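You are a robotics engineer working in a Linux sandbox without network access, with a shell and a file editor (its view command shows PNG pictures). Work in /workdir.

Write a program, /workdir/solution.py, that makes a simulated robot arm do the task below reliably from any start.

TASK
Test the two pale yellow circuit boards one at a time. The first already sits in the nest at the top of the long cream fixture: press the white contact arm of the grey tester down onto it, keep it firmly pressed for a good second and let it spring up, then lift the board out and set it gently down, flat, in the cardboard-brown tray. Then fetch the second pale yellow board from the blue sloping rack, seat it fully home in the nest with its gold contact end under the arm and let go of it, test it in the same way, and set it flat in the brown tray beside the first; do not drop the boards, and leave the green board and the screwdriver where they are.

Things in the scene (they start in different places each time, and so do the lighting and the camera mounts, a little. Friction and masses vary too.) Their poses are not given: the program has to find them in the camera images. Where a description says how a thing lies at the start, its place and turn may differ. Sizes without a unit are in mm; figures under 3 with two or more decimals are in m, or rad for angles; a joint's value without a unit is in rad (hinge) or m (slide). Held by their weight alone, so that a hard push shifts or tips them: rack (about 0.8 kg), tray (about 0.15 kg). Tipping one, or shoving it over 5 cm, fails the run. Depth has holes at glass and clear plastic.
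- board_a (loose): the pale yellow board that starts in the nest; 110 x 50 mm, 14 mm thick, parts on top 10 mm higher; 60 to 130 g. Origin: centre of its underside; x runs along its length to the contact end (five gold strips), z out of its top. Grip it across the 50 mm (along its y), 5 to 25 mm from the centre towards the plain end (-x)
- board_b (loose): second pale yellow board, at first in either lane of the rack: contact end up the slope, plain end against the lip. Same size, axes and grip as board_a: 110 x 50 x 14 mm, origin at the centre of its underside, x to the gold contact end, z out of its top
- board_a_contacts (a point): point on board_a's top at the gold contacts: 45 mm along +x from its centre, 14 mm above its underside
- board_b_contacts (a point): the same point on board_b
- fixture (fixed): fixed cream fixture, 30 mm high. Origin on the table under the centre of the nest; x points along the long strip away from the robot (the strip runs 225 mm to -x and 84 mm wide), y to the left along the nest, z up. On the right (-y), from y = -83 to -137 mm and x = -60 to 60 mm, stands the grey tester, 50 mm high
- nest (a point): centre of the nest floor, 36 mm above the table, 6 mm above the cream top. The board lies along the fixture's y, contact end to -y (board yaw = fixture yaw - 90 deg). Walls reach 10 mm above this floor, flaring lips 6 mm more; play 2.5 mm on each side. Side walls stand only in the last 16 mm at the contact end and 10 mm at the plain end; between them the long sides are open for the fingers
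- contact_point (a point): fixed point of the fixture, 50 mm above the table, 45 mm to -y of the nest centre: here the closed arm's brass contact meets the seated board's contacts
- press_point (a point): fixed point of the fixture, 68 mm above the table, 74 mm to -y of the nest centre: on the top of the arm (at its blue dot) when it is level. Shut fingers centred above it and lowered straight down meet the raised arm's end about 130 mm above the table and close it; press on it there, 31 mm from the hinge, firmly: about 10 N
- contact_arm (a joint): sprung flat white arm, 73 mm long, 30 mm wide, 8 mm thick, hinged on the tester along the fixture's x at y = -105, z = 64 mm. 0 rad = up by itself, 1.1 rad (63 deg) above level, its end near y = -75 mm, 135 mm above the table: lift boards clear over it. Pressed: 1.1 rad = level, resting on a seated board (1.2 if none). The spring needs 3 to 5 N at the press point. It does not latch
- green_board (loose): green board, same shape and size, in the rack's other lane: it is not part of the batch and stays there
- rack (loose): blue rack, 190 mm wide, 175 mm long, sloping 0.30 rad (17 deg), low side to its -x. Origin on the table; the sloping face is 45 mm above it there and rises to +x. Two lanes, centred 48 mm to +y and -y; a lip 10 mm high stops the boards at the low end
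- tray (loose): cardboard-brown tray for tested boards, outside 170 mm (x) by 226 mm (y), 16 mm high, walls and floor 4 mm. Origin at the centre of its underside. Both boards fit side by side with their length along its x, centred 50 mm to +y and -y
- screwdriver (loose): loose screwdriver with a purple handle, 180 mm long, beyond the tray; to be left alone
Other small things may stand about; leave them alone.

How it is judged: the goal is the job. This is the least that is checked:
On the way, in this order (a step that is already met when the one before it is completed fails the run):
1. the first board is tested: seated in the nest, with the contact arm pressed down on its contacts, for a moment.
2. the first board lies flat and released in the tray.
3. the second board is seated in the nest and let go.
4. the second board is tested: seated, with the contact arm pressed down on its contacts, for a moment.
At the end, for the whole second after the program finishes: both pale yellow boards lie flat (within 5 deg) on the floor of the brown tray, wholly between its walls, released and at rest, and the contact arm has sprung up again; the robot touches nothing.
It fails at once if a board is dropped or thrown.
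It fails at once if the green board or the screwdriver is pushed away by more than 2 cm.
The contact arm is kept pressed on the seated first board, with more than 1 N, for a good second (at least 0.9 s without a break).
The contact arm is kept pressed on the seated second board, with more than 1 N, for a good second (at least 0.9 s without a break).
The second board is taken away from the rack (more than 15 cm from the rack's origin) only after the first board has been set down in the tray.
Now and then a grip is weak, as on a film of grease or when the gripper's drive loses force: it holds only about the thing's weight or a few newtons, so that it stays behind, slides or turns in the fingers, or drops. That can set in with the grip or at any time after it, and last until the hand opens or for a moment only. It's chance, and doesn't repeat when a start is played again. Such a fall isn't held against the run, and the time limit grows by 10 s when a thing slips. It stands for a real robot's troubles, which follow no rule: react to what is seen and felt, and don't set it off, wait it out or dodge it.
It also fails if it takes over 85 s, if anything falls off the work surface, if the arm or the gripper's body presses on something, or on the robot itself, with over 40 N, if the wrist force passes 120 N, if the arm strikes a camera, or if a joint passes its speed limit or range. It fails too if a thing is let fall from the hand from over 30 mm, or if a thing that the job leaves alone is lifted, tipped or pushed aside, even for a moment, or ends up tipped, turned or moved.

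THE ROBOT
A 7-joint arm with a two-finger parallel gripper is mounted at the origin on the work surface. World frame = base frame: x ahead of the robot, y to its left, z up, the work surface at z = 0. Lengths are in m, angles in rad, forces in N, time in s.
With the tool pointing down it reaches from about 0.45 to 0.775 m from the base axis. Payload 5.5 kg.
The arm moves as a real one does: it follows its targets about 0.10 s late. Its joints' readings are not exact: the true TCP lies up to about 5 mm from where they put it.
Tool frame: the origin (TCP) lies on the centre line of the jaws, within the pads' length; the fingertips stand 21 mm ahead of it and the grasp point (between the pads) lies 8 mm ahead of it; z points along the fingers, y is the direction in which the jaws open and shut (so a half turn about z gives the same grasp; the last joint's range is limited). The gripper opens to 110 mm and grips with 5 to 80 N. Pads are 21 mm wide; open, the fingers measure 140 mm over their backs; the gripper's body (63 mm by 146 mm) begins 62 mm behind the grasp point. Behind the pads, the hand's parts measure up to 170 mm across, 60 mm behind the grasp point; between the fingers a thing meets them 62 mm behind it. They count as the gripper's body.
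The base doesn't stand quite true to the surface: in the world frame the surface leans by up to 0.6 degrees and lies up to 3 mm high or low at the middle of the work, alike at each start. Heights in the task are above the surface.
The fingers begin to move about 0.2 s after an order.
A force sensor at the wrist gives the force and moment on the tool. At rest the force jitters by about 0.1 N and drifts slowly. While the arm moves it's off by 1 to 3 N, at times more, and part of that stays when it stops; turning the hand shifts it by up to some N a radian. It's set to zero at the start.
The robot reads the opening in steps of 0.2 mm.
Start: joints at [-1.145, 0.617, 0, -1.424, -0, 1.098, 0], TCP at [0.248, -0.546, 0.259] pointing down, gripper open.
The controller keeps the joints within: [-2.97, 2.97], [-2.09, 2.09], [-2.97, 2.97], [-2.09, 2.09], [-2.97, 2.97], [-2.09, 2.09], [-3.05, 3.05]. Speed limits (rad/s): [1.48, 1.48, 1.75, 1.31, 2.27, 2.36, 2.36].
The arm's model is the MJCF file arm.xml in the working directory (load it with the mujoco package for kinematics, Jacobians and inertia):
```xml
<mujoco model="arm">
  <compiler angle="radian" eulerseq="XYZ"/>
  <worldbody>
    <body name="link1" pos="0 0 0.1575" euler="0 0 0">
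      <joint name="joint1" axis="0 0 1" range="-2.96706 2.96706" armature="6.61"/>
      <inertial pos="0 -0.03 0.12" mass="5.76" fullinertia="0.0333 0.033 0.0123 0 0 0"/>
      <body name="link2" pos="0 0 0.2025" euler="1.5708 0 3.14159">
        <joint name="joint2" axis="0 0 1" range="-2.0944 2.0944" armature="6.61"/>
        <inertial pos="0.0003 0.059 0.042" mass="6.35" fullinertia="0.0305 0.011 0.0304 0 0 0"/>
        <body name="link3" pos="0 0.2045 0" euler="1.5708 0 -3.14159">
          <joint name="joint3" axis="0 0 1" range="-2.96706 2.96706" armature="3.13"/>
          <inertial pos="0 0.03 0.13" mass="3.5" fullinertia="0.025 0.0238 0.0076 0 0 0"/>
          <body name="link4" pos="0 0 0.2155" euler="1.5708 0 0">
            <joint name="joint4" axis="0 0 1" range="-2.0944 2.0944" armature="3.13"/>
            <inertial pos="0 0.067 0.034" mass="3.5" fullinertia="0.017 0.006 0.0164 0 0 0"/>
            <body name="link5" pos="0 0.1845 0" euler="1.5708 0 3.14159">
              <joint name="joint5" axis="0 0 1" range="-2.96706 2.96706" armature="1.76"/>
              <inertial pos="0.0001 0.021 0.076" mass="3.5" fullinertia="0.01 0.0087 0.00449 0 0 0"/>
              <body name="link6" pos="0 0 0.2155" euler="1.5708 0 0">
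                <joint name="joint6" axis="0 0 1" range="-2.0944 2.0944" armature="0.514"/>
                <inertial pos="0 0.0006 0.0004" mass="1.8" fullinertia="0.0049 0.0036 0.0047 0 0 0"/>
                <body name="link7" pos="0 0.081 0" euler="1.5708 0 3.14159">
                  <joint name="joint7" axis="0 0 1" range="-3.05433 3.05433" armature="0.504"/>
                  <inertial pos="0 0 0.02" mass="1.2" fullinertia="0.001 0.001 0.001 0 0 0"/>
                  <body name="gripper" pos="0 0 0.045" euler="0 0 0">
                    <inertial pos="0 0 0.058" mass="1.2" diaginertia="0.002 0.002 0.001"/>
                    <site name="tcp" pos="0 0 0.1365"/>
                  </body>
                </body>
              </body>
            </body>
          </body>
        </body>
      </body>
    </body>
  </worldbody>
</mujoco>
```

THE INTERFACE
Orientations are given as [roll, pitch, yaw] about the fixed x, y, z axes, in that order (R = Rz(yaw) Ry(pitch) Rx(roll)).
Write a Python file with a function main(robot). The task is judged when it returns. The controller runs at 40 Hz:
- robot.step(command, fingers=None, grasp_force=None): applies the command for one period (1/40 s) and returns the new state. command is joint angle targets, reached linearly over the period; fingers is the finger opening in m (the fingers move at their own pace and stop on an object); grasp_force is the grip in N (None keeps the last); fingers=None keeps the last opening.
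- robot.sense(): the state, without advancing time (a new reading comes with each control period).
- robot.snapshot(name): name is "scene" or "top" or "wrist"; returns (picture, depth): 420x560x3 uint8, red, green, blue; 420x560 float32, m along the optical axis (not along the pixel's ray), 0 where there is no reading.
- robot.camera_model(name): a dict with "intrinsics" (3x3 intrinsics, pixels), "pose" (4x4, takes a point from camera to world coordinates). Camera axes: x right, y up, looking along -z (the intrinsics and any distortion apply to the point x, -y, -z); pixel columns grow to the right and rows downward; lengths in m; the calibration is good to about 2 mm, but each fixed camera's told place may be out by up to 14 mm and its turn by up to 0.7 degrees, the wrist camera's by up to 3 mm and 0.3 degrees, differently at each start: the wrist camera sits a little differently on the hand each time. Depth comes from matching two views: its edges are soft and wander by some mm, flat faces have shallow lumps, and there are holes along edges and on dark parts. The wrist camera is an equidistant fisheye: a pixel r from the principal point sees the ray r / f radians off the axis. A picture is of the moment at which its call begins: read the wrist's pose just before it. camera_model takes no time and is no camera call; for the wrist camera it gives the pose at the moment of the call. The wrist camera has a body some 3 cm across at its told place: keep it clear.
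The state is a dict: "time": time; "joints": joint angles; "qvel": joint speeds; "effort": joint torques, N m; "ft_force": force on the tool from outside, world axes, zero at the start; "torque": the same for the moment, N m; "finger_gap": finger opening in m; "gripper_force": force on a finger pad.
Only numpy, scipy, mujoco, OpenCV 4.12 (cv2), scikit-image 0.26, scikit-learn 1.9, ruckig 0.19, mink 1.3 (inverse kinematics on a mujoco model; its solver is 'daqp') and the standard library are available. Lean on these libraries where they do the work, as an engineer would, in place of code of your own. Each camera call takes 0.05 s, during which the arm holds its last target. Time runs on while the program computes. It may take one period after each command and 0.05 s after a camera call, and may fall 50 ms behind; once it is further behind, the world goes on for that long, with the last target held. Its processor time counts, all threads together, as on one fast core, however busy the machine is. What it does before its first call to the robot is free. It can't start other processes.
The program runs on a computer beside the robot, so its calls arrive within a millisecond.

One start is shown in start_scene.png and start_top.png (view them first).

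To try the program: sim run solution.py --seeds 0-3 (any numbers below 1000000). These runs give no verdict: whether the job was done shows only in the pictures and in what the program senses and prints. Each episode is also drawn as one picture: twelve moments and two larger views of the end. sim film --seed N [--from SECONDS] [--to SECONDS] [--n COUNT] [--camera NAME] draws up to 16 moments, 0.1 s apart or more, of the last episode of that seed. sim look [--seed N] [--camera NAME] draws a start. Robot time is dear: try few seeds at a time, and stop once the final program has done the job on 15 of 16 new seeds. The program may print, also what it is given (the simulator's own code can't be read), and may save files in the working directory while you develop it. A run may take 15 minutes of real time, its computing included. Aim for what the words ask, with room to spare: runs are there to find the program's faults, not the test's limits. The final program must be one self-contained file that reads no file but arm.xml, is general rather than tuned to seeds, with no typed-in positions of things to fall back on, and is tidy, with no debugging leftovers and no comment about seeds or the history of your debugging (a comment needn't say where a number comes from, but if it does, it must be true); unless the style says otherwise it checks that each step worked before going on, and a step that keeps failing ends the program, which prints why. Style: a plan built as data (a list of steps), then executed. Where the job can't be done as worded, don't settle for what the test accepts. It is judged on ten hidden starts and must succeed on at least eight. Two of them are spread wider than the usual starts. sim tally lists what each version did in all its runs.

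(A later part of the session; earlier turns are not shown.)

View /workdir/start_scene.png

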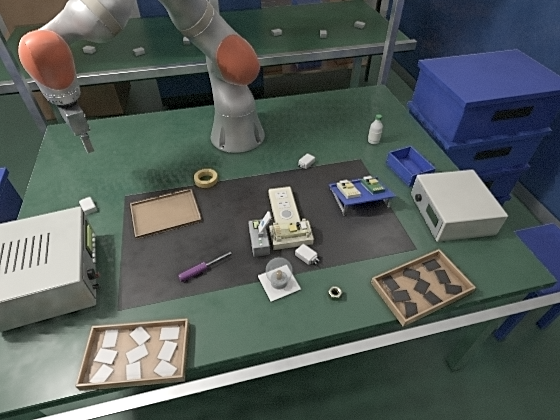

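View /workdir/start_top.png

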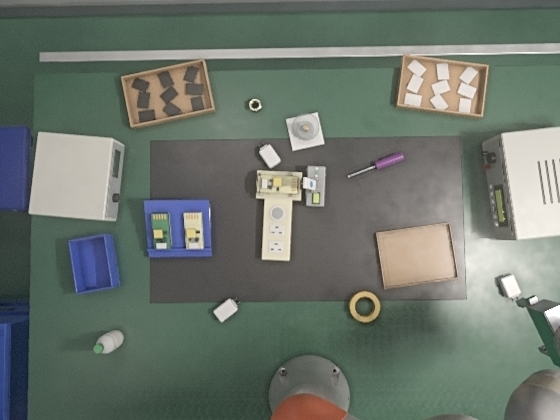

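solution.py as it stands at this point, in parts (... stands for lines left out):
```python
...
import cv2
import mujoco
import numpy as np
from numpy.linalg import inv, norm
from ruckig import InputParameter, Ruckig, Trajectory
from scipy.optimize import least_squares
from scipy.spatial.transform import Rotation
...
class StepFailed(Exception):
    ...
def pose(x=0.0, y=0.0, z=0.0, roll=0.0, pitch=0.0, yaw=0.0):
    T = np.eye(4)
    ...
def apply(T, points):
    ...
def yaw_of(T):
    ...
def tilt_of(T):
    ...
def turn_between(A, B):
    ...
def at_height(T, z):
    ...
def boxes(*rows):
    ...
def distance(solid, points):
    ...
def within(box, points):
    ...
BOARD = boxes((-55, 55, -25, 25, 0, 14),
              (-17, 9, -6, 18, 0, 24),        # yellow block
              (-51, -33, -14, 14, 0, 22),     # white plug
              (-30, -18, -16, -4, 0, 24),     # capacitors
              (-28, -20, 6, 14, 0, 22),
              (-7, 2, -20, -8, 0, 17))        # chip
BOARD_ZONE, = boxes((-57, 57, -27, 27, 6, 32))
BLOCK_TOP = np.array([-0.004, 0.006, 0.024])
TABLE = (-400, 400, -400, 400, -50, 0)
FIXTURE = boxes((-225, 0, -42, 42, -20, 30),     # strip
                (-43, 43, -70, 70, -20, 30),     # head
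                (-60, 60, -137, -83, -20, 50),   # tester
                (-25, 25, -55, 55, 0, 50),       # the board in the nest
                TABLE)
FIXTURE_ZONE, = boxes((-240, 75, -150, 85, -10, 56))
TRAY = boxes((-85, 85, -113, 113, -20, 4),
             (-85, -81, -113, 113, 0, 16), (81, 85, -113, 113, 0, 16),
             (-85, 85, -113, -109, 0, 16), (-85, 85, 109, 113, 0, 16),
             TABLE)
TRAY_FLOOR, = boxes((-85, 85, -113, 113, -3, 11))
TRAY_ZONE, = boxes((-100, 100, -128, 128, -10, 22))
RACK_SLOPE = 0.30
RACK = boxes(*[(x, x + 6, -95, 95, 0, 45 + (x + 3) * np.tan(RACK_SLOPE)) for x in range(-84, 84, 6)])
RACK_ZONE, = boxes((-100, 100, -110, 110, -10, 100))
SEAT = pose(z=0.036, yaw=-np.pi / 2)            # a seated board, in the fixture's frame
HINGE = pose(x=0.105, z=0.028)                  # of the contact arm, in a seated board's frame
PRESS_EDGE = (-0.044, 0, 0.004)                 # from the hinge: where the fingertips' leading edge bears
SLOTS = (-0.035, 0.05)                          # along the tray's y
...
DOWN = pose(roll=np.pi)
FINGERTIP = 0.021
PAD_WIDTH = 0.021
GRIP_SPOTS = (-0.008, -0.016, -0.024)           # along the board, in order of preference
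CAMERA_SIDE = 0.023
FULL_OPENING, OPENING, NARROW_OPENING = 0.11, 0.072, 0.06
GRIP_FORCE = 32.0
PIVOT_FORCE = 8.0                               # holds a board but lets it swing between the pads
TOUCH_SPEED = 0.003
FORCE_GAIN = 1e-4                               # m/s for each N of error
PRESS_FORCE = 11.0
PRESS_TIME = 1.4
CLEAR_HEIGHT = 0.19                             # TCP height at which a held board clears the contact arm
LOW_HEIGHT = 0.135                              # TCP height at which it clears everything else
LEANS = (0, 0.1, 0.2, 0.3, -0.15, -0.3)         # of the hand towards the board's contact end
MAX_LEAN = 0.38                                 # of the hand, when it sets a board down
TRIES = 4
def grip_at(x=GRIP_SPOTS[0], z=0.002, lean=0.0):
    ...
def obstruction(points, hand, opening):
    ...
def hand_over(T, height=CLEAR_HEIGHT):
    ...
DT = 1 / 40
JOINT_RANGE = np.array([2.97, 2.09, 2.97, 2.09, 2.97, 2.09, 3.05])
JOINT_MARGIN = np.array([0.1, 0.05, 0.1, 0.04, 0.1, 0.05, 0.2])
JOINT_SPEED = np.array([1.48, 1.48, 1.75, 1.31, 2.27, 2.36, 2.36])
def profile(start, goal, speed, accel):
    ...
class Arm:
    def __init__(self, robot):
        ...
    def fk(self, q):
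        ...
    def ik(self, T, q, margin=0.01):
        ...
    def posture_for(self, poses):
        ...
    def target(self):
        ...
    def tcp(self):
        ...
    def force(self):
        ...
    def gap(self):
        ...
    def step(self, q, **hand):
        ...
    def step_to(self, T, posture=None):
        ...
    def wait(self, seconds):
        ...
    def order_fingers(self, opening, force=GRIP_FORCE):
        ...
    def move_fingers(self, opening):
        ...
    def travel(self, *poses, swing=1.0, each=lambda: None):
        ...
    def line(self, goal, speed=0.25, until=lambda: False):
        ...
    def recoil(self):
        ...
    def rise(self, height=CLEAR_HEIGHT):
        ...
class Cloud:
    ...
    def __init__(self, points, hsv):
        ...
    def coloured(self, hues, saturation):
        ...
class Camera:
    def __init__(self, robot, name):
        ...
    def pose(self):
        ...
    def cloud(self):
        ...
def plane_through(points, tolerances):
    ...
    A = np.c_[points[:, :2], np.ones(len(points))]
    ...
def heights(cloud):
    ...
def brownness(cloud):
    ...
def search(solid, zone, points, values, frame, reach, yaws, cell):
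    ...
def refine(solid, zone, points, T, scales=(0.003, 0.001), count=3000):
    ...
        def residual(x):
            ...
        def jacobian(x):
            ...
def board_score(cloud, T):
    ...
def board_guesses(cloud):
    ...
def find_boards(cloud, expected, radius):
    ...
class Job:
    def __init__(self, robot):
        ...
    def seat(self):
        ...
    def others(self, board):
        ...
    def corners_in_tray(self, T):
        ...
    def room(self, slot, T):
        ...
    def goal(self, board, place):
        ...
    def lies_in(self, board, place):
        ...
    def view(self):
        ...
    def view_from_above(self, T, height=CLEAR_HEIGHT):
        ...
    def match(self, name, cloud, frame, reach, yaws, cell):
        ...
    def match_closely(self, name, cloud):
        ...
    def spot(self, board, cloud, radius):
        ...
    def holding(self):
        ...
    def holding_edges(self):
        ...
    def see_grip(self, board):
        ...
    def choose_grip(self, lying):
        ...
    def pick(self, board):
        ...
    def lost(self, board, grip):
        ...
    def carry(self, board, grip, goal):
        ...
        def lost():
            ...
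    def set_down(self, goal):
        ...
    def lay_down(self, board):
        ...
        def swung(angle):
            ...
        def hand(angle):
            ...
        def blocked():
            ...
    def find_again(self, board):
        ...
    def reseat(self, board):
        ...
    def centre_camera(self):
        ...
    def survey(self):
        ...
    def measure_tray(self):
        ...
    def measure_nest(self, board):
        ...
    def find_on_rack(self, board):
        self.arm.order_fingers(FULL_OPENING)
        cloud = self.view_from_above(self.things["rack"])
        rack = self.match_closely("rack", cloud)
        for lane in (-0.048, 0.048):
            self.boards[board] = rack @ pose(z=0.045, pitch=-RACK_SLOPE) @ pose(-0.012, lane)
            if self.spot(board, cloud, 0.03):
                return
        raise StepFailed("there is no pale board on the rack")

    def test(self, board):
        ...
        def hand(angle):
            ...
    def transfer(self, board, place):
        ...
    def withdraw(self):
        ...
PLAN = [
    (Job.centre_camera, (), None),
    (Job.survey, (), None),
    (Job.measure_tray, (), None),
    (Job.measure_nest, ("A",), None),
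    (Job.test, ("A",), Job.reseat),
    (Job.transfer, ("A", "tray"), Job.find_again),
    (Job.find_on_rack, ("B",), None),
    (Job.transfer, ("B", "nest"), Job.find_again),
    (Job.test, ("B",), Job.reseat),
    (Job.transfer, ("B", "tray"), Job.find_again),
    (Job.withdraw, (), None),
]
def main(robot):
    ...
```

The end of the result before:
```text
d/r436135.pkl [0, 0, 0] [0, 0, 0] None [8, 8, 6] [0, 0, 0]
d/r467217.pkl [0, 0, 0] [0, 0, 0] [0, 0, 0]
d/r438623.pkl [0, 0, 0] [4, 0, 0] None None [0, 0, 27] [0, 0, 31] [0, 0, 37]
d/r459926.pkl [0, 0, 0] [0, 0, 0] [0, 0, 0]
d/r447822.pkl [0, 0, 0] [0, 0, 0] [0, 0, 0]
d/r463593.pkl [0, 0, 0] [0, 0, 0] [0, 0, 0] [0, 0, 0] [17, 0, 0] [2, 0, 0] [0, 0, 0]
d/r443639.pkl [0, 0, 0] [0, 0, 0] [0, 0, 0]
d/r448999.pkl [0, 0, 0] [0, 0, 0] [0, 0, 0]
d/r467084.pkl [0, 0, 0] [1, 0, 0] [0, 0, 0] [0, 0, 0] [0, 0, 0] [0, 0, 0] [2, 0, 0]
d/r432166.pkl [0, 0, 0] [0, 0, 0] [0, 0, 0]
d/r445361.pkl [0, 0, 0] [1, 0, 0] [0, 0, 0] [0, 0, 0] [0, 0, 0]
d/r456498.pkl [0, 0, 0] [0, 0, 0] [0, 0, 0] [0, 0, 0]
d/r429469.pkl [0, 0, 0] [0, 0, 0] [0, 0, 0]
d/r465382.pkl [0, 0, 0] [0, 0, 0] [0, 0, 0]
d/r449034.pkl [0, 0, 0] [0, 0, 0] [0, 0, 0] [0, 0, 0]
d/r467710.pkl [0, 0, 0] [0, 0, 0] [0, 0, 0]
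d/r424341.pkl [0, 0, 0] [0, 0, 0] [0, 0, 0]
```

```bash
cd /workdir; sed -i 's/if self.spot(board, cloud, 0.03):/if self.spot(board, cloud, 0.045):/' solution.py; sim run solution.py --seeds 100-107
```

```bash
cd /workdir; sed -n '90,135p;385,$p' solution.py
```

```text
seed 100: ran (62.34 s, 0.52 s of it while the program computed)
  peaks (forces smoothed over 0.04 s; joint_speed as a share of its limit): {'wrist_N': 13.37, 'joint_speed': 0.67}
  printed:
    Both boards are tested and lie in the tray.
seed 101: ran (61.39 s, 0.57 s of it while the program computed)
  peaks (forces smoothed over 0.04 s; joint_speed as a share of its limit): {'wrist_N': 16.02, 'joint_speed': 0.7}
  printed:
    Both boards are tested and lie in the tray.
seed 102: ran (60.38 s, 0.47 s of it while the program computed)
  peaks (forces smoothed over 0.04 s; joint_speed as a share of its limit): {'wrist_N': 15.05, 'joint_speed': 0.67}
  printed:
    Both boards are tested and lie in the tray.
seed 103: ran (61.35 s, 0.45 s of it while the program computed)
  peaks (forces smoothed over 0.04 s; joint_speed as a share of its limit): {'wrist_N': 12.52, 'joint_speed': 0.7}
  printed:
    Both boards are tested and lie in the tray.
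seed 104: ran (62.38 s, 0.41 s of it while the program computed)
  peaks (forces smoothed over 0.04 s; joint_speed as a share of its limit): {'wrist_N': 13.02, 'joint_speed': 0.7}
  printed:
    Both boards are tested and lie in the tray.
seed 105: ran (61.71 s, 0.68 s of it while the program computed)
  peaks (forces smoothed over 0.04 s; joint_speed as a share of its limit): {'wrist_N': 11.48, 'joint_speed': 0.7}
  printed:
    Both boards are tested and lie in the tray.
seed 106: ran (69.89 s, 0.49 s of it while the program computed)
  peaks (forces smoothed over 0.04 s; joint_speed as a share of its limit): {'wrist_N': 18.25, 'joint_speed': 0.7}
  printed:
    transfer(B, tray), try 1: board B slipped as it was lifted
    Both boards are tested and lie in the tray.
seed 107: ran (60.97 s, 0.34 s of it while the program computed)
  peaks (forces smoothed over 0.04 s; joint_speed as a share of its limit): {'wrist_N': 16.84, 'joint_speed': 0.7}
  printed:
    Both boards are tested and lie in the tray.
seed 100 drawn, picture: /workdir/pics/film_43_100.png
seed 101 drawn, picture: /workdir/pics/film_43_101.png
seed 102 drawn, picture: /workdir/pics/film_43_102.png
seed 103 drawn, picture: /workdir/pics/film_43_103.png
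seed 104 drawn, picture: /workdir/pics/film_43_104.png
seed 105 drawn, picture: /workdir/pics/film_43_105.png
seed 106 drawn, picture: /workdir/pics/film_43_106.png
seed 107 drawn, picture: /workdir/pics/film_43_107.png
8 run
```

```text
             TABLE)
TRAY_FLOOR, = boxes((-85, 85, -113, 113, -3, 11))
TRAY_ZONE, = boxes((-100, 100, -128, 128, -10, 22))

RACK_SLOPE = 0.30
RACK = boxes(*[(x, x + 6, -95, 95, 0, 45 + (x + 3) * np.tan(RACK_SLOPE)) for x in range(-84, 84, 6)])
RACK_ZONE, = boxes((-100, 100, -110, 110, -10, 100))

SEAT = pose(z=0.036, yaw=-np.pi / 2)            # a seated board, in the fixture's frame
HINGE = pose(x=0.105, z=0.028)                  # of the contact arm, in a seated board's frame
PRESS_EDGE = (-0.044, 0, 0.004)                 # from the hinge: where the fingertips' leading edge bears
SLOTS = (-0.035, 0.05)                          # along the tray's y

# The hand always has its x along the board's x, which keeps its camera at the plain
# end, away from the contact arm.
DOWN = pose(roll=np.pi)
FINGERTIP = 0.021
PAD_WIDTH = 0.021
GRIP_SPOTS = (-0.008, -0.016, -0.024)           # along the board, in order of preference
CAMERA_SIDE = 0.023
FULL_OPENING, OPENING, NARROW_OPENING = 0.11, 0.072, 0.06
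GRIP_FORCE = 32.0
PIVOT_FORCE = 8.0                               # holds a board but lets it swing between the pads
TOUCH_SPEED = 0.003
FORCE_GAIN = 1e-4                               # m/s for each N of error
PRESS_FORCE = 11.0
PRESS_TIME = 1.4
CLEAR_HEIGHT = 0.19                             # TCP height at which a held board clears the contact arm
LOW_HEIGHT = 0.135                              # TCP height at which it clears everything else
LEANS = (0, 0.1, 0.2, 0.3, -0.15, -0.3)         # of the hand towards the board's contact end
MAX_LEAN = 0.38                                 # of the hand, when it sets a board down
TRIES = 4


def grip_at(x=GRIP_SPOTS[0], z=0.002, lean=0.0):
    """The hand's pose in a board's frame, with the fingertips z above its underside."""
    return pose(x, 0, z + abs(lean) * PAD_WIDTH / 2, pitch=lean) @ pose(z=FINGERTIP) @ DOWN


def obstruction(points, hand, opening):
    """How many of the points lie in the way of the hand as it comes down to this pose."""
    x, y, z = apply(inv(hand), points).T
    fingers = (np.abs(x) < 0.013) & (np.abs(np.abs(y) - opening / 2 - 0.008) < 0.009) & (z < FINGERTIP - 0.002)
    body = (np.abs(x) < 0.034) & (np.abs(y) < 0.078) & (z < -0.05)
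    return np.sum(fingers | body)

    for scale in scales:
        local = apply(inv(T), points)
        local = local[within(zone, local)]
        if len(local) < 100:
            break
        local = local[::len(local) // count + 1]

        def residual(x):
            return distance(solid, apply(pose(*x), local))

        def jacobian(x):
            moved = apply(pose(*x), local)
            here = distance(solid, moved)
            normals = np.stack([distance(solid, moved + d) - here for d in 1e-4 * np.eye(3)], 1) / 1e-4
            return np.c_[normals, np.cross(moved, normals)]

        fit = least_squares(residual, np.zeros(6), jacobian, loss="soft_l1", f_scale=scale / 2,
                            x_scale=[0.005] * 3 + [0.1] * 3, ftol=1e-4, gtol=None, max_nfev=20)
        T = T @ inv(pose(*fit.x))
    return T


def board_score(cloud, T):
    """How well a pale board at T explains the points: its worst face's share that fits."""
    local = apply(inv(T), cloud.points)
    on = within(BOARD[0] + [0.002, -0.002, 0.002, -0.002, 0.002, 0.018], local)
    local, hsv = local[on], cloud.hsv[on]
    if len(local) < 300 or Cloud(local, hsv).coloured((55, 95), 40).mean() > 0.2:
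        return 0.0
    shares = [np.mean(np.abs(distance(BOARD, local)) < 0.002)]
    for part in BOARD[1:3]:
        top = local[within(part + [0.002, -0.002, 0.002, -0.002, 0.002, 0.01], local), 2]
        shares.append(np.sum(np.abs(top - part[5]) < 0.002) / max(len(top), 60))
    return min(shares)


def board_guesses(cloud):
    """Likely board poses, one for each patch that could be a board's yellow block."""
    yellow = cloud.points[cloud.coloured((21, 33), 75)]
    for _ in range(6):
        if len(yellow) < 60:
            return
        sample = yellow[::len(yellow) // 300 + 1]
        centre = sample[np.argmax((norm(sample[:, None] - sample, axis=2) < 0.016).sum(1))]
        near = norm(yellow - centre, axis=1) < 0.022
        patch, yellow = yellow[near], yellow[~near]
        if len(patch) < 60:
            continue
        for _ in range(4):
            centre = patch.mean(0)
            normal = np.linalg.eigh(np.cov(patch.T))[1][:, 0]
            off = np.abs((patch - centre) @ normal)
            patch = patch[off <= max(0.0015, np.quantile(off, 0.85))]
        face = pose(*centre)
        face[:3, :3] = Rotation.align_vectors([normal * np.sign(normal[2])], [[0, 0, 1]])[0].as_matrix()
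        around = cloud.points[::5][norm(cloud.points[::5] - centre, axis=1) < 0.06]
        turns = [face @ pose(yaw=yaw) @ pose(*-BLOCK_TOP) for yaw in np.radians(range(0, 360, 10))]
        yield max(turns, key=lambda T: np.sum(np.abs(distance(BOARD, apply(inv(T), around))) < 0.003))


def find_boards(cloud, expected, radius):
    """Yield the pale boards within `radius` of pose `expected`, trying that pose first."""
    near = norm(cloud.points - expected[:3, 3], axis=1) < radius + 0.07
    cloud = Cloud(cloud.points[near], cloud.hsv[near])
    for guesses in ([expected], board_guesses(cloud)):
        for guess in guesses:
            T = refine(BOARD, BOARD_ZONE, cloud.points, guess, (0.004, 0.002, 0.001), 2000)
            if norm(T[:3, 3] - expected[:3, 3]) < radius and board_score(cloud, T) > 0.8:
                yield T


# ---------------------------------------------------------------- the job

class Job:
    def __init__(self, robot):
        self.arm = Arm(robot)
        self.top, self.wrist = Camera(robot, "top"), Camera(robot, "wrist")
        self.things = {}    # poses of the fixture, the rack and the tray
        self.boards = {}    # where each board was last known to be
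        self.cloud = None   # the wrist camera's last view
        self.grip_spot = GRIP_SPOTS[0]

    @property
    def seat(self):
        return self.things["fixture"] @ SEAT

    def others(self, board):
        return [T for name, T in self.boards.items() if name != board]

    def corners_in_tray(self, T):
        return apply(inv(self.things["tray"]) @ T, [(x, y, 0) for x in BOARD[0, :2] for y in BOARD[0, 2:4]])

    def room(self, slot, T):
        """The distance from a slot's centre line to the board at T."""
        y = self.corners_in_tray(T)[:, 1] - slot
        return max(y.min(), -y.max())

    def goal(self, board, place):
        """The board's pose in the nest or in the freer slot of the tray."""
        if place == "nest":
            return self.seat
        slot = max(SLOTS, key=lambda y: sum(self.room(y, T) for T in self.others(board)))
        return self.things["tray"] @ pose(0, slot, TRAY[0, 5], yaw=np.pi)

    def lies_in(self, board, place):
        T = self.boards[board]
        off = inv(self.goal(board, place)) @ T
        if place == "nest":
            return np.all(np.abs(off[:3, 3]) < [0.006, 0.005, 0.0025]) and tilt_of(off) < 0.035
        inside = within(TRAY_FLOOR, self.corners_in_tray(T)).all()
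        leaves_room = bool(self.others(board)) or any(self.room(y, T) > 0.05 for y in SLOTS)
        return inside and leaves_room and tilt_of(off) < 0.05

    # Looking

    def view(self):
        """The wrist camera's points, taken at rest, without those on the hand."""
        self.arm.wait(0.2)
        cloud = self.wrist.cloud()
        x, y, z = apply(inv(self.arm.tcp), cloud.points).T
        fingers = (np.abs(x) < 0.016) & (np.abs(np.abs(y) - self.arm.gap / 2 - 0.01) < 0.012) & (z < 0.025)
        keep = ~fingers & (z > -0.05)
        self.cloud = Cloud(cloud.points[keep], cloud.hsv[keep])
        return self.cloud

    def view_from_above(self, T, height=CLEAR_HEIGHT):
        hand = hand_over(T, height)
        radius = norm(hand[:2, 3])
        hand[:2, 3] *= np.clip(radius, 0.43, 0.76) / radius
        self.arm.rise()
        self.arm.travel(hand)
        return self.view()

    def match(self, name, cloud, frame, reach, yaws, cell):
        solid, zone, measure = {"fixture": (FIXTURE, FIXTURE_ZONE, heights),
                                "rack": (RACK, RACK_ZONE, heights),
                                "tray": (TRAY[:1], TRAY_ZONE, brownness)}[name]
        T, score = search(solid, zone, cloud.points, measure(cloud), frame, reach, np.radians(yaws), cell)
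        if score < 0.55:
            raise StepFailed(f"the {name} is not to be seen")
        return T

    def match_closely(self, name, cloud):
        return self.match(name, cloud, self.things[name], (0.07, 0.07), range(-8, 9, 2), 0.003)

    def spot(self, board, cloud, radius):
        """Update the board's pose from the points. Returns whether it was seen."""
        for T in find_boards(cloud, self.boards[board], radius):
            if all(norm(T[:3, 3] - other[:3, 3]) > 0.012 for other in self.others(board)):
                self.boards[board] = T
                return True
        return False

    # Handling

    def holding(self):
        return 0.01 < self.arm.gap < 0.056

    def holding_edges(self):
        return abs(self.arm.gap - 2 * BOARD[0, 3]) < 0.004

    def see_grip(self, board):
        """The hand's pose in the held board's frame, or None if no held board is seen."""
        if self.holding_edges() and self.spot(board, self.view(), 0.07):
            return inv(self.boards[board]) @ self.arm.tcp
        return None

    def choose_grip(self, lying):
        """The grip, opening and path for a board that are in reach and least obstructed."""
        points = self.cloud.points
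        points = points[(norm(points[:, :2] - lying[:2, 3], axis=1) < 0.15) & (points[:, 2] < 0.145)]
        options = [(x, z, opening) for z in (0.002, 0.005, 0.008) for x in GRIP_SPOTS
                   for opening in (OPENING, NARROW_OPENING)]
        # Close to the base the hand cannot lean as far as a sloping board does.
        for lean in LEANS:
            x, z, opening = min(options, key=lambda o: obstruction(points, lying @ grip_at(*o[:2], lean), o[2]) // 25)
            grip = grip_at(x, z, lean)
            near = lying @ pose(z=0.028) @ grip
            path = [at_height(near, max(CLEAR_HEIGHT, near[2, 3])), near, lying @ grip]
            if self.arm.posture_for(path) is not None:
                return grip, opening, path
        raise StepFailed("the board is out of the arm's reach")

    def pick(self, board):
        """Grip the board and lift it just clear. Returns the grip as seen."""
        arm = self.arm
        grip, opening, (high, near, grasp) = self.choose_grip(self.boards[board])
        self.grip_spot = apply(grip, (0, 0, FINGERTIP))[0]
        arm.order_fingers(opening)
        arm.rise()
        arm.travel(high, near, grasp)
        arm.line(near)
        arm.move_fingers(opening)
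        arm.wait(0.1)
        rest = arm.force
        if arm.line(grasp, 0.03, until=lambda: norm(arm.force - rest) > 6):
            arm.recoil()
            arm.line(arm.target @ pose(z=-0.0015))
            if norm(arm.target[:3, 3] - grasp[:3, 3]) > 0.007:
                raise StepFailed(f"the fingers met something on the way to board {board}")
        arm.move_fingers(0.0)
        if not self.holding_edges():
            arm.move_fingers(opening)
            raise StepFailed(f"the fingers did not close across board {board}")
        arm.line(near, 0.08, until=lambda: self.lost(board, grip) or not self.holding_edges())
        seen = self.see_grip(board)
        if seen is None or norm(seen[:3, 3] - grip[:3, 3]) > 0.007 or norm(turn_between(seen, grip)) > 0.15:
            arm.order_fingers(0.0, PIVOT_FORCE)
            self.set_down(grasp)
            raise StepFailed(f"board {board} slipped as it was lifted")
        return seen

    def lost(self, board, grip):
        """Whether the board has left the hand; until then, keep track of where it is."""
        if self.holding():
            self.boards[board] = self.arm.tcp @ inv(grip)
        return not self.holding()

    def carry(self, board, grip, goal):
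        """Bring the held board to just above goal. Returns the grip as seen there."""
        arm = self.arm

        def lost():
            return self.lost(board, grip)

        # Going up and coming down, the board keeps back from the raised contact arm.
        back = pose(x=-0.02)
        in_nest = norm(arm.tcp[:2, 3] - self.seat[:2, 3]) < 0.05
        sides = apply(inv(self.things["fixture"]), [arm.tcp[:3, 3], goal[:3, 3]])[:, 1]
        level = LOW_HEIGHT if sides.min() > -0.005 else CLEAR_HEIGHT
        lifted = at_height(arm.target @ back if in_nest else arm.target, max(level, arm.target[2, 3]))
        if not arm.line(lifted, until=lost):
            arm.travel(at_height(goal @ back @ grip, level), goal @ grip, swing=0.55, each=lost)
        for height, speed in ((0.035, 0.25), (0.02, 0.06)):
            grip = self.see_grip(board)
            if grip is None or tilt_of(grip @ DOWN) > MAX_LEAN:
                raise StepFailed(f"board {board} slipped on the way")
            if arm.line(goal @ pose(z=height) @ grip, speed, until=lost):
                arm.recoil()
                raise StepFailed(f"board {board} slipped on the way down")
        return grip

    def set_down(self, goal):
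        """Ease the hand down to goal, giving way to side forces, and let go once the board is borne."""
        arm = self.arm
        arm.wait(0.15)
        rest, offset = arm.force, arm.target[:3, 3] - goal[:3, 3]
        slant = offset[:2] / max(offset[2], 0.01)
        height, aside, speed, top_speed, borne = offset[2], np.zeros(2), 0.0, 0.02, 0
        for _ in range(round(5 / DT)):
            force = arm.force - rest
            side = norm(force[:2])
            if side > 2.5:
                aside += force[:2] / side * min(0.0005 * (side - 2.5), 0.005) * DT
            if force[2] > 3:
                if speed > 2 * TOUCH_SPEED:
                    arm.recoil()
                    height, top_speed = arm.target[2, 3] - goal[2, 3], TOUCH_SPEED
                speed, borne = np.clip(FORCE_GAIN * (8 - force[2]), -0.005, 0.002), borne + 1
            else:
                speed, borne = min(speed + 0.1 * DT, np.clip(4 * (height - 0.0015), TOUCH_SPEED, top_speed)), 0
            height -= speed * DT
            if borne >= (3 if height < 0.004 else 20) or height < -0.005 or not self.holding():
                break
            arm.step_to(pose(*(slant * max(height, 0) + aside), height) @ goal)
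        arm.move_fingers(NARROW_OPENING)

    def lay_down(self, board):
        """Stand a board that has swung in the fingers on its end in the tray, and swing it flat."""
        arm, flat, grip = self.arm, self.goal(board, "tray"), grip_at(self.grip_spot)
        pivot = pose(self.grip_spot, 0, 0.008)
        arm.rise()
        arm.travel(at_height(flat @ grip, CLEAR_HEIGHT), flat @ grip)
        points = apply(grip @ inv(arm.target), self.view().points[::5])
        points = points[norm(points, axis=1) < 0.08]

        def swung(angle):
            return pivot @ pose(pitch=angle) @ inv(pivot)

        droop = max(np.radians(range(-90, 91, 5)),
                    key=lambda a: np.sum(np.abs(distance(BOARD, apply(inv(swung(a)), points))) < 0.004))
        end = np.array([np.sign(droop) * BOARD[0, 1], 0, 0])

        def hand(angle):
            return flat @ pose(*(end - apply(swung(angle), end))) @ grip

        def blocked():
            return not self.holding() or norm(arm.force - rest) > 10

        rest = arm.force
        if not arm.line(pose(z=0.025) @ hand(droop), until=blocked):
            arm.order_fingers(0.0, PIVOT_FORCE)
            for share in (1, 0.7, 0.4, 0):
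                if arm.line(pose(z=0.005) @ hand(share * droop), 0.04, until=blocked):
                    break
        arm.recoil()
        self.set_down(at_height(arm.target, hand(0)[2, 3]))

    # Recoveries

    def find_again(self, board):
        """Free the hand and search, ever more widely, for a board that is not where it should be."""
        if self.holding():
            self.lay_down(board)
            self.boards[board] = self.goal(board, "tray")
        self.arm.rise()
        self.arm.order_fingers(FULL_OPENING)
        last = self.boards[board]
        for height, ahead in ((CLEAR_HEIGHT, 0.04), (0.33, -0.06), (0.33, 0.14)):
            cloud = self.view_from_above(pose(*last[:3, 3], yaw=yaw_of(last)) @ pose(ahead), height)
            if self.spot(board, cloud, 0.4):
                if norm(self.boards[board][:2, 3] - last[:2, 3]) > 0.05:
                    self.spot(board, self.view_from_above(self.boards[board] @ pose(0.05)), 0.05)
                return
        raise StepFailed(f"board {board} is not to be seen lying face up")

    def reseat(self, board):
        self.find_again(board)
        self.transfer(board, "nest")

    # Steps of the plan

    def centre_camera(self):
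        """Correct the wrist camera's sideways error by the sight of the open pads."""
        tool, camera = self.arm.tcp, self.wrist.pose
        x, y, z = apply(inv(tool), self.wrist.cloud().points).T
        pads = [y[(np.abs(x) < 0.007) & (np.abs(z - 0.007) < 0.008) & (np.abs(y - side * self.arm.gap / 2) < 0.007)]
                for side in (-1, 1)]
        if min(map(len, pads)) < 20:
            raise StepFailed("the wrist camera does not see both pads")
        error = np.mean([np.median(pad) for pad in pads])
        self.wrist.correction = inv(camera) @ pose(*-error * tool[:3, 1]) @ camera

    def survey(self):
        """Find the fixture, the rack and the tray roughly, anywhere in front of the robot."""
        cloud = self.top.cloud()
        for name in ("fixture", "rack", "tray"):
            self.things[name] = self.match(name, cloud, pose(x=0.5), (0.3, 0.6), range(-80, 81, 5), 0.007)

    def measure_tray(self):
        cloud = self.view_from_above(self.things["tray"] @ pose(x=-0.03, yaw=np.pi))
        self.things["tray"] = refine(TRAY, TRAY_ZONE, cloud.points, self.match_closely("tray", cloud))

    def measure_nest(self, board):
        cloud = self.view_from_above(self.seat)
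        self.things["fixture"] = self.match_closely("fixture", cloud)
        cloud = self.view_from_above(self.seat, 0.15)
        self.things["fixture"] = refine(FIXTURE, FIXTURE_ZONE, cloud.points, self.things["fixture"], count=8000)
        self.boards[board] = self.seat
        if not (self.spot(board, cloud, 0.02) and self.lies_in(board, "nest")):
            raise StepFailed(f"board {board} is not seen seated in the nest")

    def find_on_rack(self, board):
        self.arm.order_fingers(FULL_OPENING)
        cloud = self.view_from_above(self.things["rack"])
        rack = self.match_closely("rack", cloud)
        for lane in (-0.048, 0.048):
            self.boards[board] = rack @ pose(z=0.045, pitch=-RACK_SLOPE) @ pose(-0.012, lane)
            if self.spot(board, cloud, 0.045):
                return
        raise StepFailed("there is no pale board on the rack")

    def test(self, board):
        """Press the contact arm on the seated board, hold it there and let it spring up."""
        arm = self.arm
        hinge = self.seat @ HINGE

        def hand(angle):
            """The fingertips follow the arm's arc: friction jams it if they push straight down."""
            return hinge @ pose(*apply(pose(pitch=angle), PRESS_EDGE)) @ pose(PAD_WIDTH / 2, 0, FINGERTIP) @ DOWN

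        angle = behind = 1.25
        above = at_height(hand(behind), 0.175)
        arm.order_fingers(0.0)
        arm.rise(above[2, 3])
        arm.travel(above, hand(0))
        arm.move_fingers(0.0)
        arm.line(hand(behind))
        arm.wait(0.25)
        rest, held = arm.force, 0.0
        for angle, in profile([behind], [0.1], [1.5], [4]):
            arm.step_to(hand(angle))
            if norm(arm.force - rest) > 15:
                break
        for _ in range(round(8 / DT)):
            push = (arm.force - rest)[2]
            speed = TOUCH_SPEED if push < 5.5 else max(FORCE_GAIN * (PRESS_FORCE - push), -0.005)
            angle -= speed * DT / abs(PRESS_EDGE[0])
            arm.step_to(hand(angle))
            held = held + DT if abs(angle) < 0.09 and push > 0.8 * PRESS_FORCE else 0.0
            if held >= PRESS_TIME or angle < -0.15:
                break
        for angle, in profile([angle], [behind], [2], [6]):
            arm.step_to(hand(angle))
        arm.line(above)
        arm.order_fingers(OPENING)
        if held < PRESS_TIME:
            raise StepFailed("the contact arm could not be held firmly down")
        arm.line(hand_over(self.seat @ pose(x=0.07)))
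        arm.move_fingers(OPENING)
        cloud = self.view()
        raised_end, = boxes((-20, 20, -100, -55, 110, 145))
        if within(raised_end, apply(inv(self.things["fixture"]), cloud.points)).sum() < 100:
            raise StepFailed("the contact arm did not spring up")
        if not (self.spot(board, cloud, 0.02) and self.lies_in(board, "nest")):
            raise StepFailed(f"board {board} is no longer seen seated")

    def transfer(self, board, place):
        """Move the board from wherever it lies to the nest or the tray, and let go."""
        if self.lies_in(board, place):
            return
        goal = self.goal(board, place)
        grip = self.carry(board, self.pick(board), goal)
        self.set_down(goal @ grip)
        self.boards[board] = goal
        self.arm.rise(goal[2, 3] + 0.11)
        if not (self.spot(board, self.view(), 0.05) and self.lies_in(board, place)):
            raise StepFailed(f"board {board} does not lie flat in the {place}")

    def withdraw(self):
        self.arm.rise()


# Each step is (action, arguments, what to do with the board before another try).
PLAN = [
    (Job.centre_camera, (), None),
    (Job.survey, (), None),
    (Job.measure_tray, (), None),
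    (Job.measure_nest, ("A",), None),
    (Job.test, ("A",), Job.reseat),
    (Job.transfer, ("A", "tray"), Job.find_again),
    (Job.find_on_rack, ("B",), None),
    (Job.transfer, ("B", "nest"), Job.find_again),
    (Job.test, ("B",), Job.reseat),
    (Job.transfer, ("B", "tray"), Job.find_again),
    (Job.withdraw, (), None),
]


def main(robot):
    job = Job(robot)
    for action, arguments, recover in PLAN:
        title = f"{action.__name__}({', '.join(arguments)})"
        for attempt in range(TRIES):
            try:
                if attempt and recover:
                    recover(job, arguments[0])
                action(job, *arguments)
                break
            except StepFailed as reason:
                print(f"{title}, try {attempt + 1}: {reason}")
        else:
            print(f"Stopped: {title} keeps failing.")
            return
    print("Both boards are tested and lie in the tray.")
```

```bash
cd /workdir; sim run solution.py --seeds 108-115 | grep -v drawn; python -c "
import cv2,glob,numpy as np
I=[cv2.resize(cv2.imread(glob.glob(f'pics/film_*_{s}.png')[0])[675:1125],(640,240),interpolation=cv2.INTER_AREA) for s in range(100,116)];I+=[I[0]*0]*2
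cv2.imwrite('pics/m.png',np.vstack([np.hstack(I[i:i+3]) for i in range(0,18,3)]))"
```

View /workdir/pics/m.png

```text
seed 108: ran (60.86 s, 0.43 s of it while the program computed)
  peaks (forces smoothed over 0.04 s; joint_speed as a share of its limit): {'wrist_N': 15.68, 'joint_speed': 0.7}
  printed:
    Both boards are tested and lie in the tray.
seed 109: ran (62.73 s, 0.53 s of it while the program computed)
  peaks (forces smoothed over 0.04 s; joint_speed as a share of its limit): {'wrist_N': 12.23, 'joint_speed': 0.67}
  printed:
    Both boards are tested and lie in the tray.
seed 110: ran (61.88 s, 0.53 s of it while the program computed)
  peaks (forces smoothed over 0.04 s; joint_speed as a share of its limit): {'wrist_N': 14.71, 'joint_speed': 0.7}
  printed:
    Both boards are tested and lie in the tray.
seed 111: ran (61.75 s, 0.45 s of it while the program computed)
  peaks (forces smoothed over 0.04 s; joint_speed as a share of its limit): {'wrist_N': 14.36, 'joint_speed': 0.69}
  printed:
    Both boards are tested and lie in the tray.
seed 112: ran (61.74 s, 0.57 s of it while the program computed)
  peaks (forces smoothed over 0.04 s; joint_speed as a share of its limit): {'wrist_N': 16.16, 'joint_speed': 0.7}
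  printed:
    Both boards are tested and lie in the tray.
seed 113: ran (61.92 s, 0.69 s of it while the program computed)
  peaks (forces smoothed over 0.04 s; joint_speed as a share of its limit): {'wrist_N': 13.09, 'joint_speed': 0.7}
  printed:
    Both boards are tested and lie in the tray.
seed 114: ran (69.47 s, 0.89 s of it while the program computed)
  peaks (forces smoothed over 0.04 s; joint_speed as a share of its limit): {'wrist_N': 16.44, 'joint_speed': 0.69}
  printed:
    transfer(B, tray), try 1: board B slipped as it was lifted
    Both boards are tested and lie in the tray.
seed 115: ran (58.55 s, 0.42 s of it while the program computed)
  peaks (forces smoothed over 0.04 s; joint_speed as a share of its limit): {'wrist_N': 14.06, 'joint_speed': 0.7}
  printed:
    Both boards are tested and lie in the tray.
8 run
```

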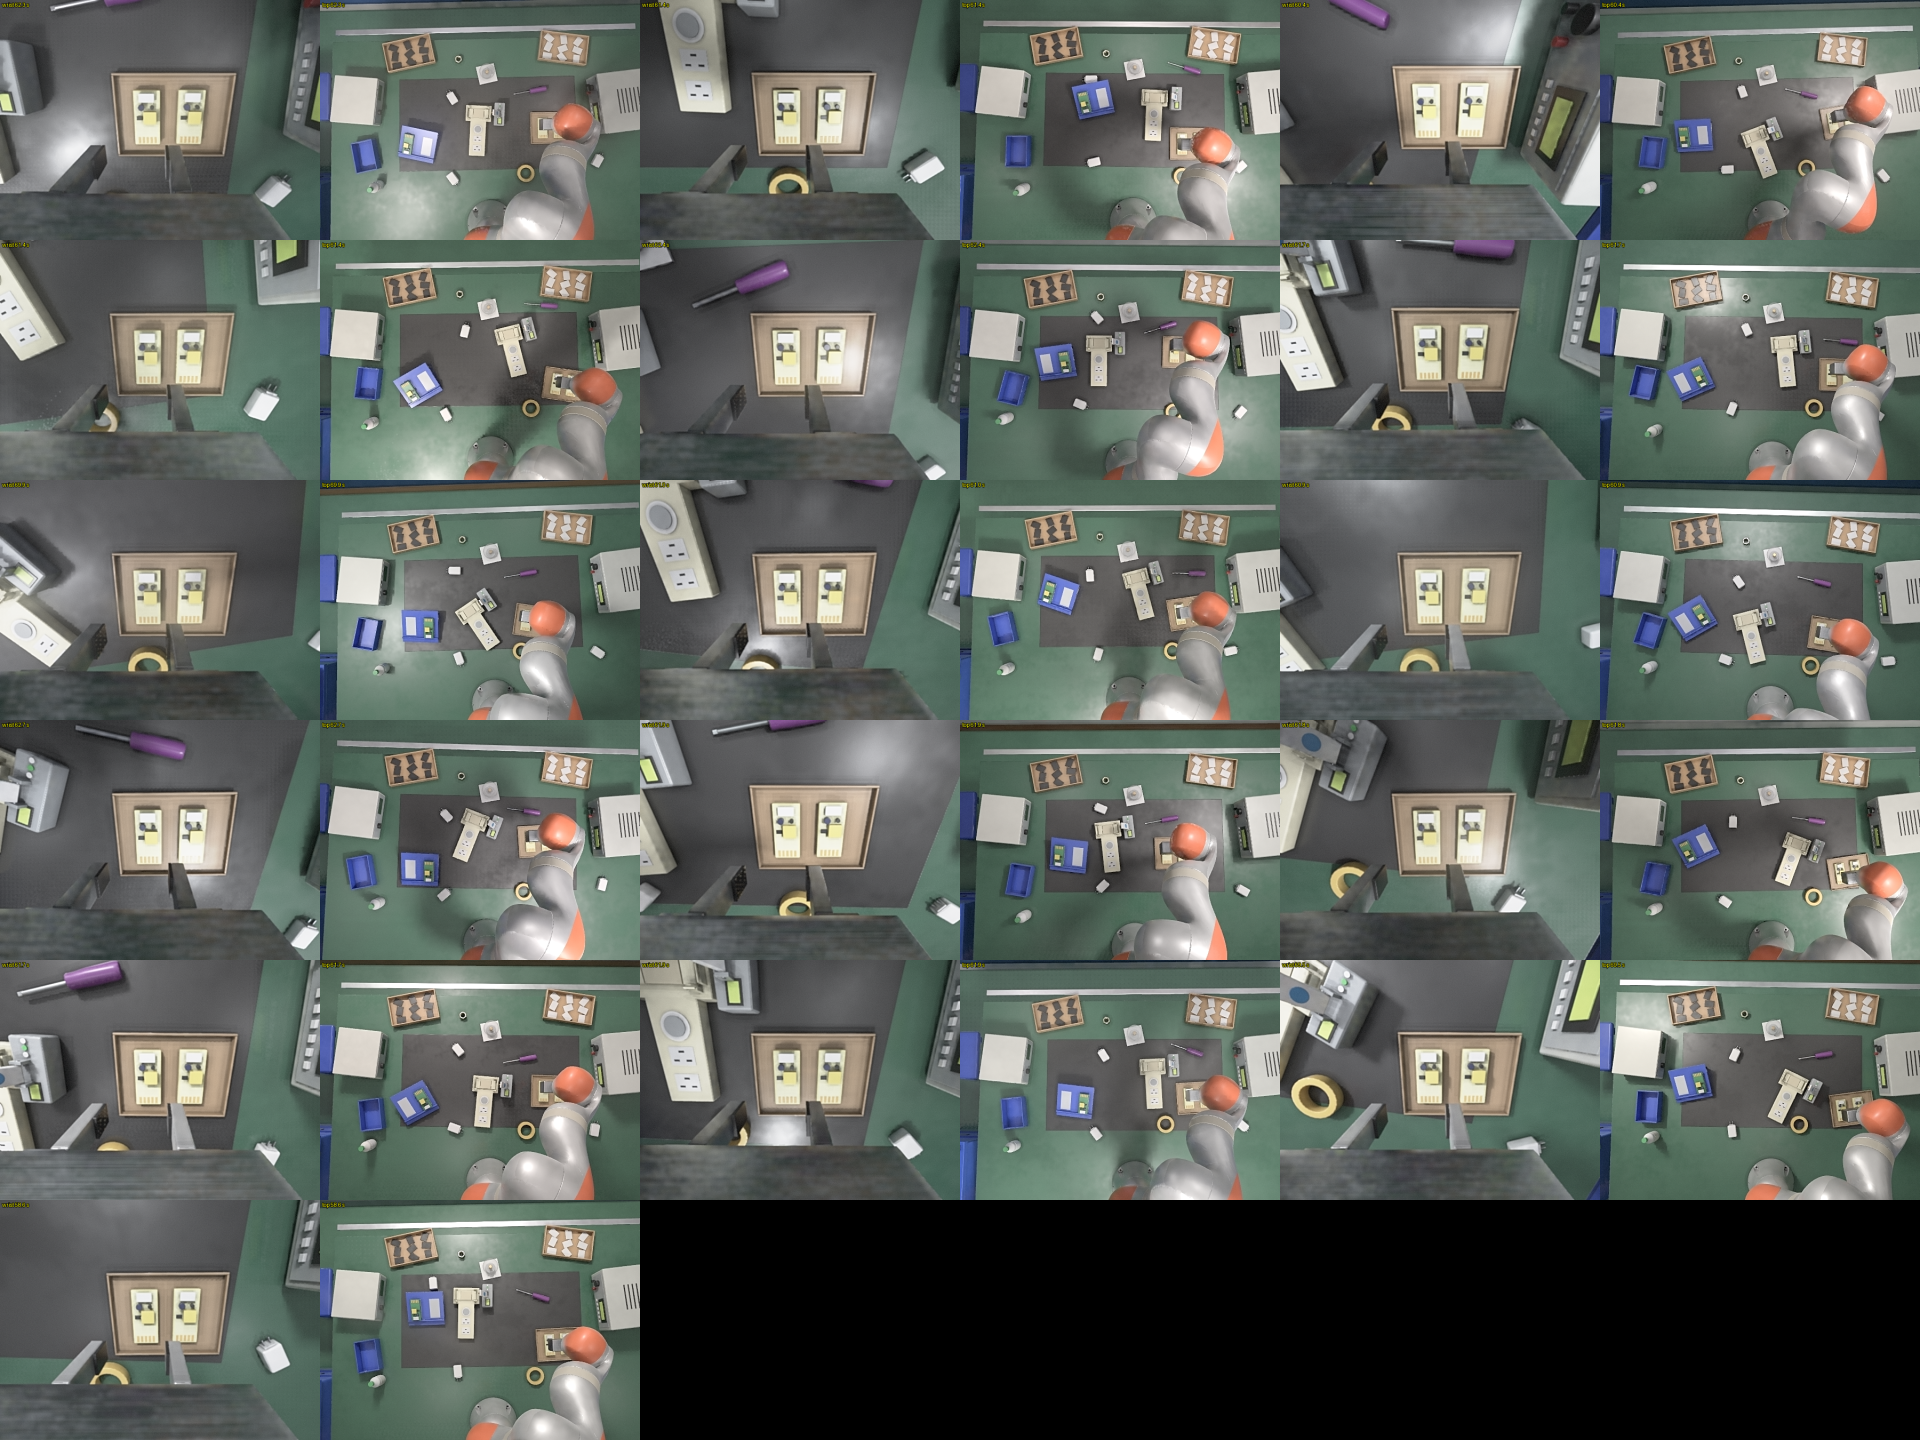

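```bash
cd /workdir; i=0; for a in "114 --from 53 --to 56 --n 16" "106 --from 53 --to 56 --n 16"; do i=$((i+1)); cp $(sim film --seed $a --camera wrist | awk '{print $2}') pics/k$i.png; done; cp $(sim film --seed 106 --from 6 --to 13 --n 8 --camera wrist| awk '{print $2}') pics/k3.png; sim tally | tail -25
```

View /workdir/pics/k1.png

View /workdir/pics/k2.png

View /workdir/pics/k3.png

```text
versions 1-8: 24 runs
version 9, dbgi.py: 1 runs, on seeds 13; peak wrist force 14 N, highest fall 0 mm, largest shift of a thing to be left alone 0 mm
version 10, dbgi.py: 1 runs, on seeds 14; peak wrist force 0 N, highest fall 0 mm, largest shift of a thing to be left alone 0 mm
version 11, dbgi.py: 1 runs, on seeds 15; peak wrist force 0 N, highest fall 0 mm, largest shift of a thing to be left alone 0 mm
version 12, dbgi.py: 1 runs, on seeds 14; peak wrist force 4 N, highest fall 0 mm, largest shift of a thing to be left alone 0 mm
version 13, dbgi.py: 1 runs, on seeds 15; peak wrist force 4 N, highest fall 0 mm, largest shift of a thing to be left alone 0 mm
version 14, dbgi.py: 1 runs, on seeds 14; peak wrist force 18 N, highest fall 117 mm, largest shift of a thing to be left alone 0 mm
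version 15, dbgi.py: 1 runs, on seeds 15; peak wrist force 14 N, highest fall 104 mm, largest shift of a thing to be left alone 0 mm
version 16, dbgi.py: 1 runs, on seeds 16; peak wrist force 14 N, highest fall 28 mm, largest shift of a thing to be left alone 0 mm
version 17, dbgi.py: 1 runs, on seeds 17; peak wrist force 12 N, highest fall 73 mm, largest shift of a thing to be left alone 0 mm
version 18, dbgi.py: 1 runs, on seeds 18; peak wrist force 24 N, highest fall 0 mm, largest shift of a thing to be left alone 0 mm
version 19, dbgi.py: 1 runs, on seeds 17; peak wrist force 42 N, highest fall 29 mm, largest shift of a thing to be left alone 0 mm
version 20, solution.py as it stands: 16 runs, on seeds 100-115; peak wrist force 18 N, highest fall 0 mm, largest shift of a thing to be left alone 1 mm
```

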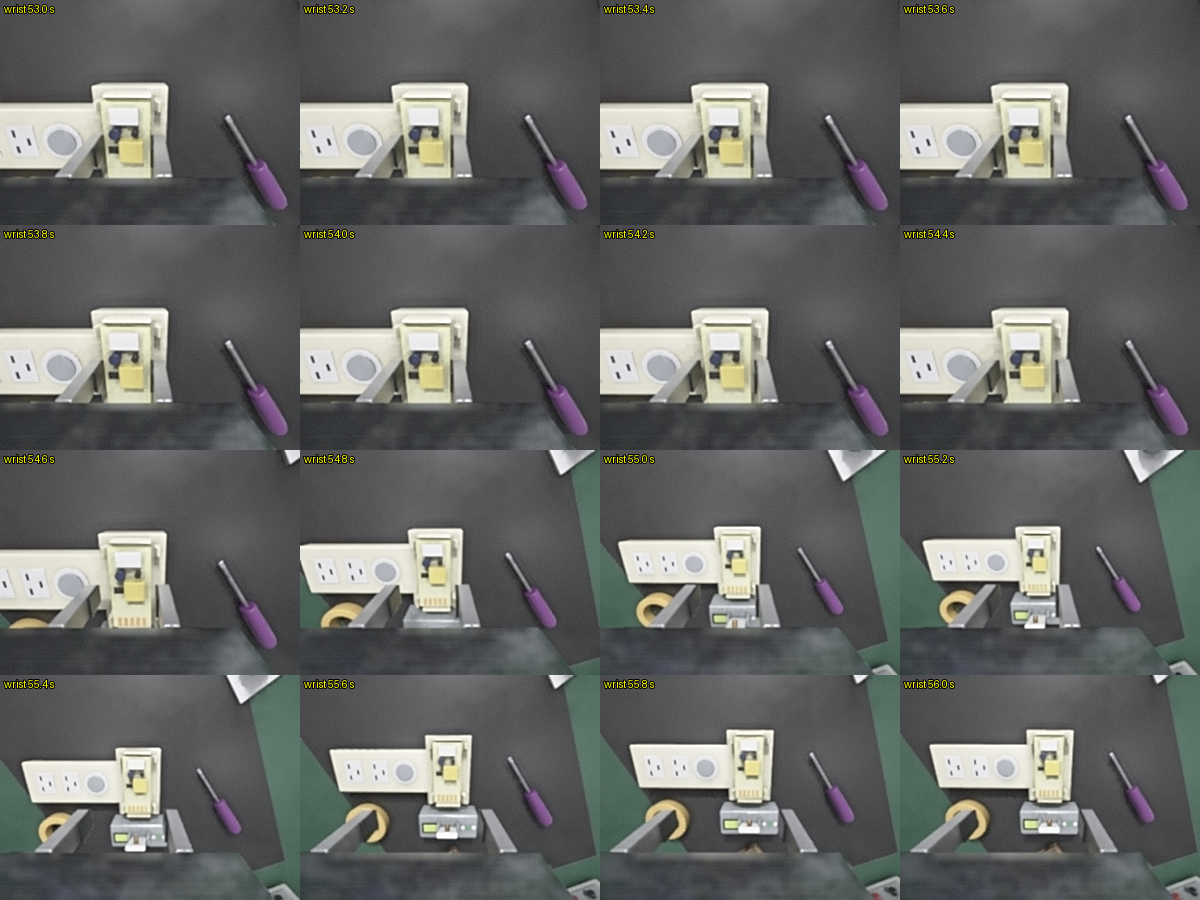

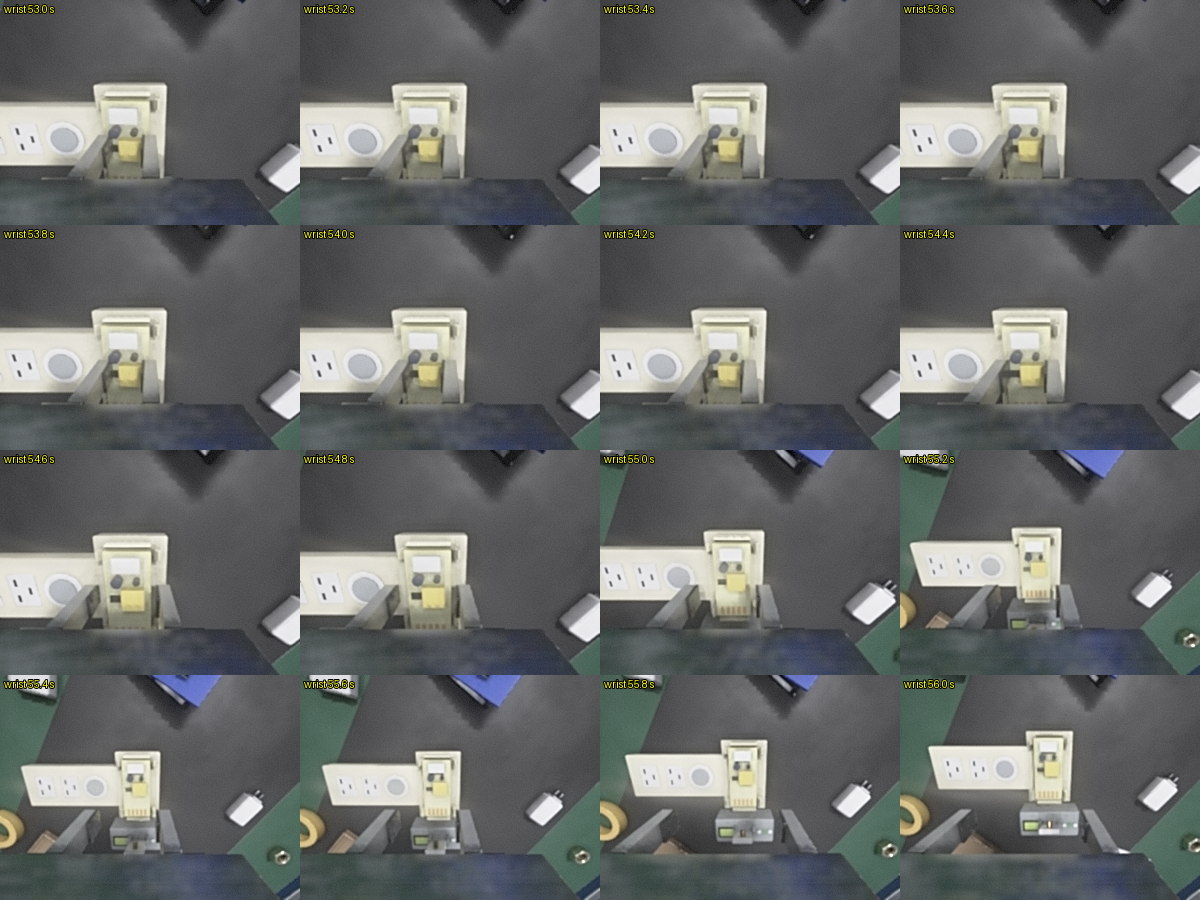

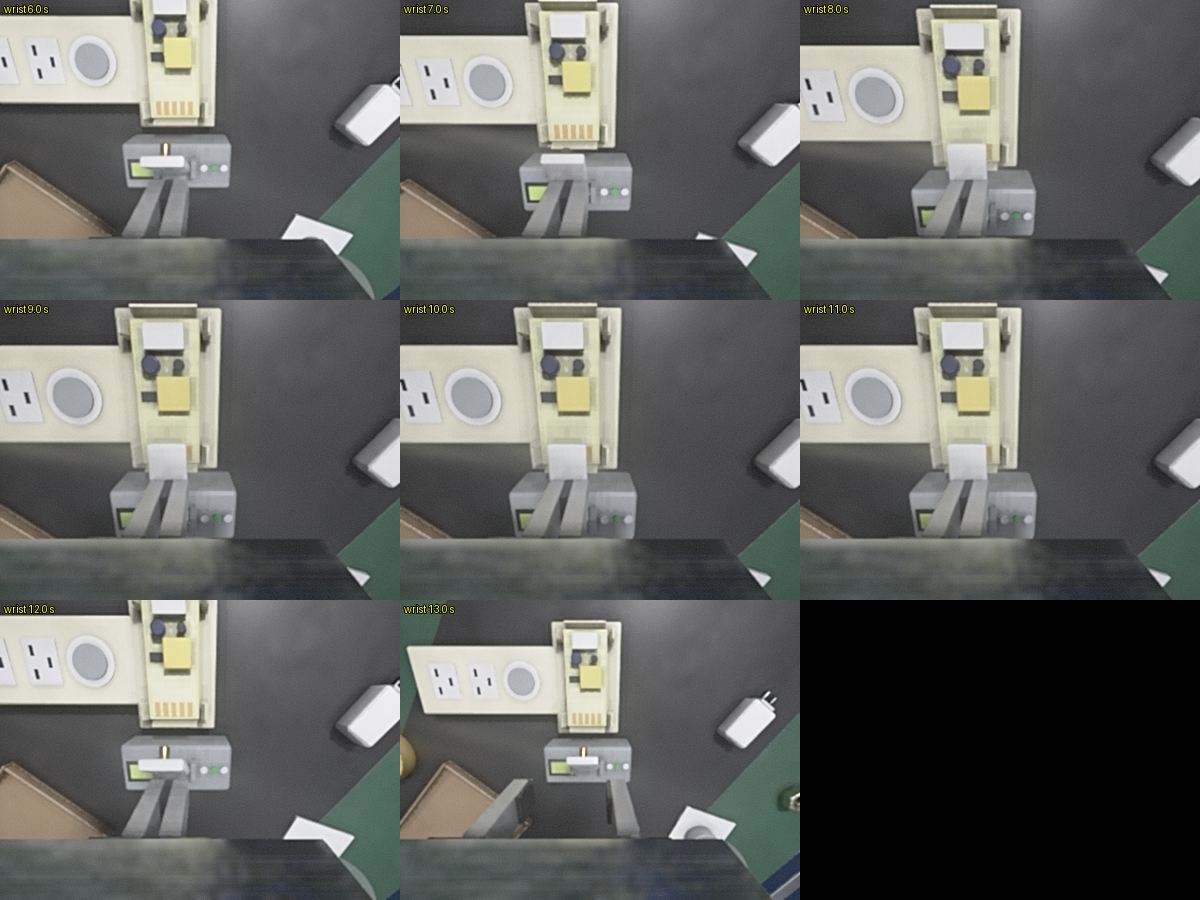

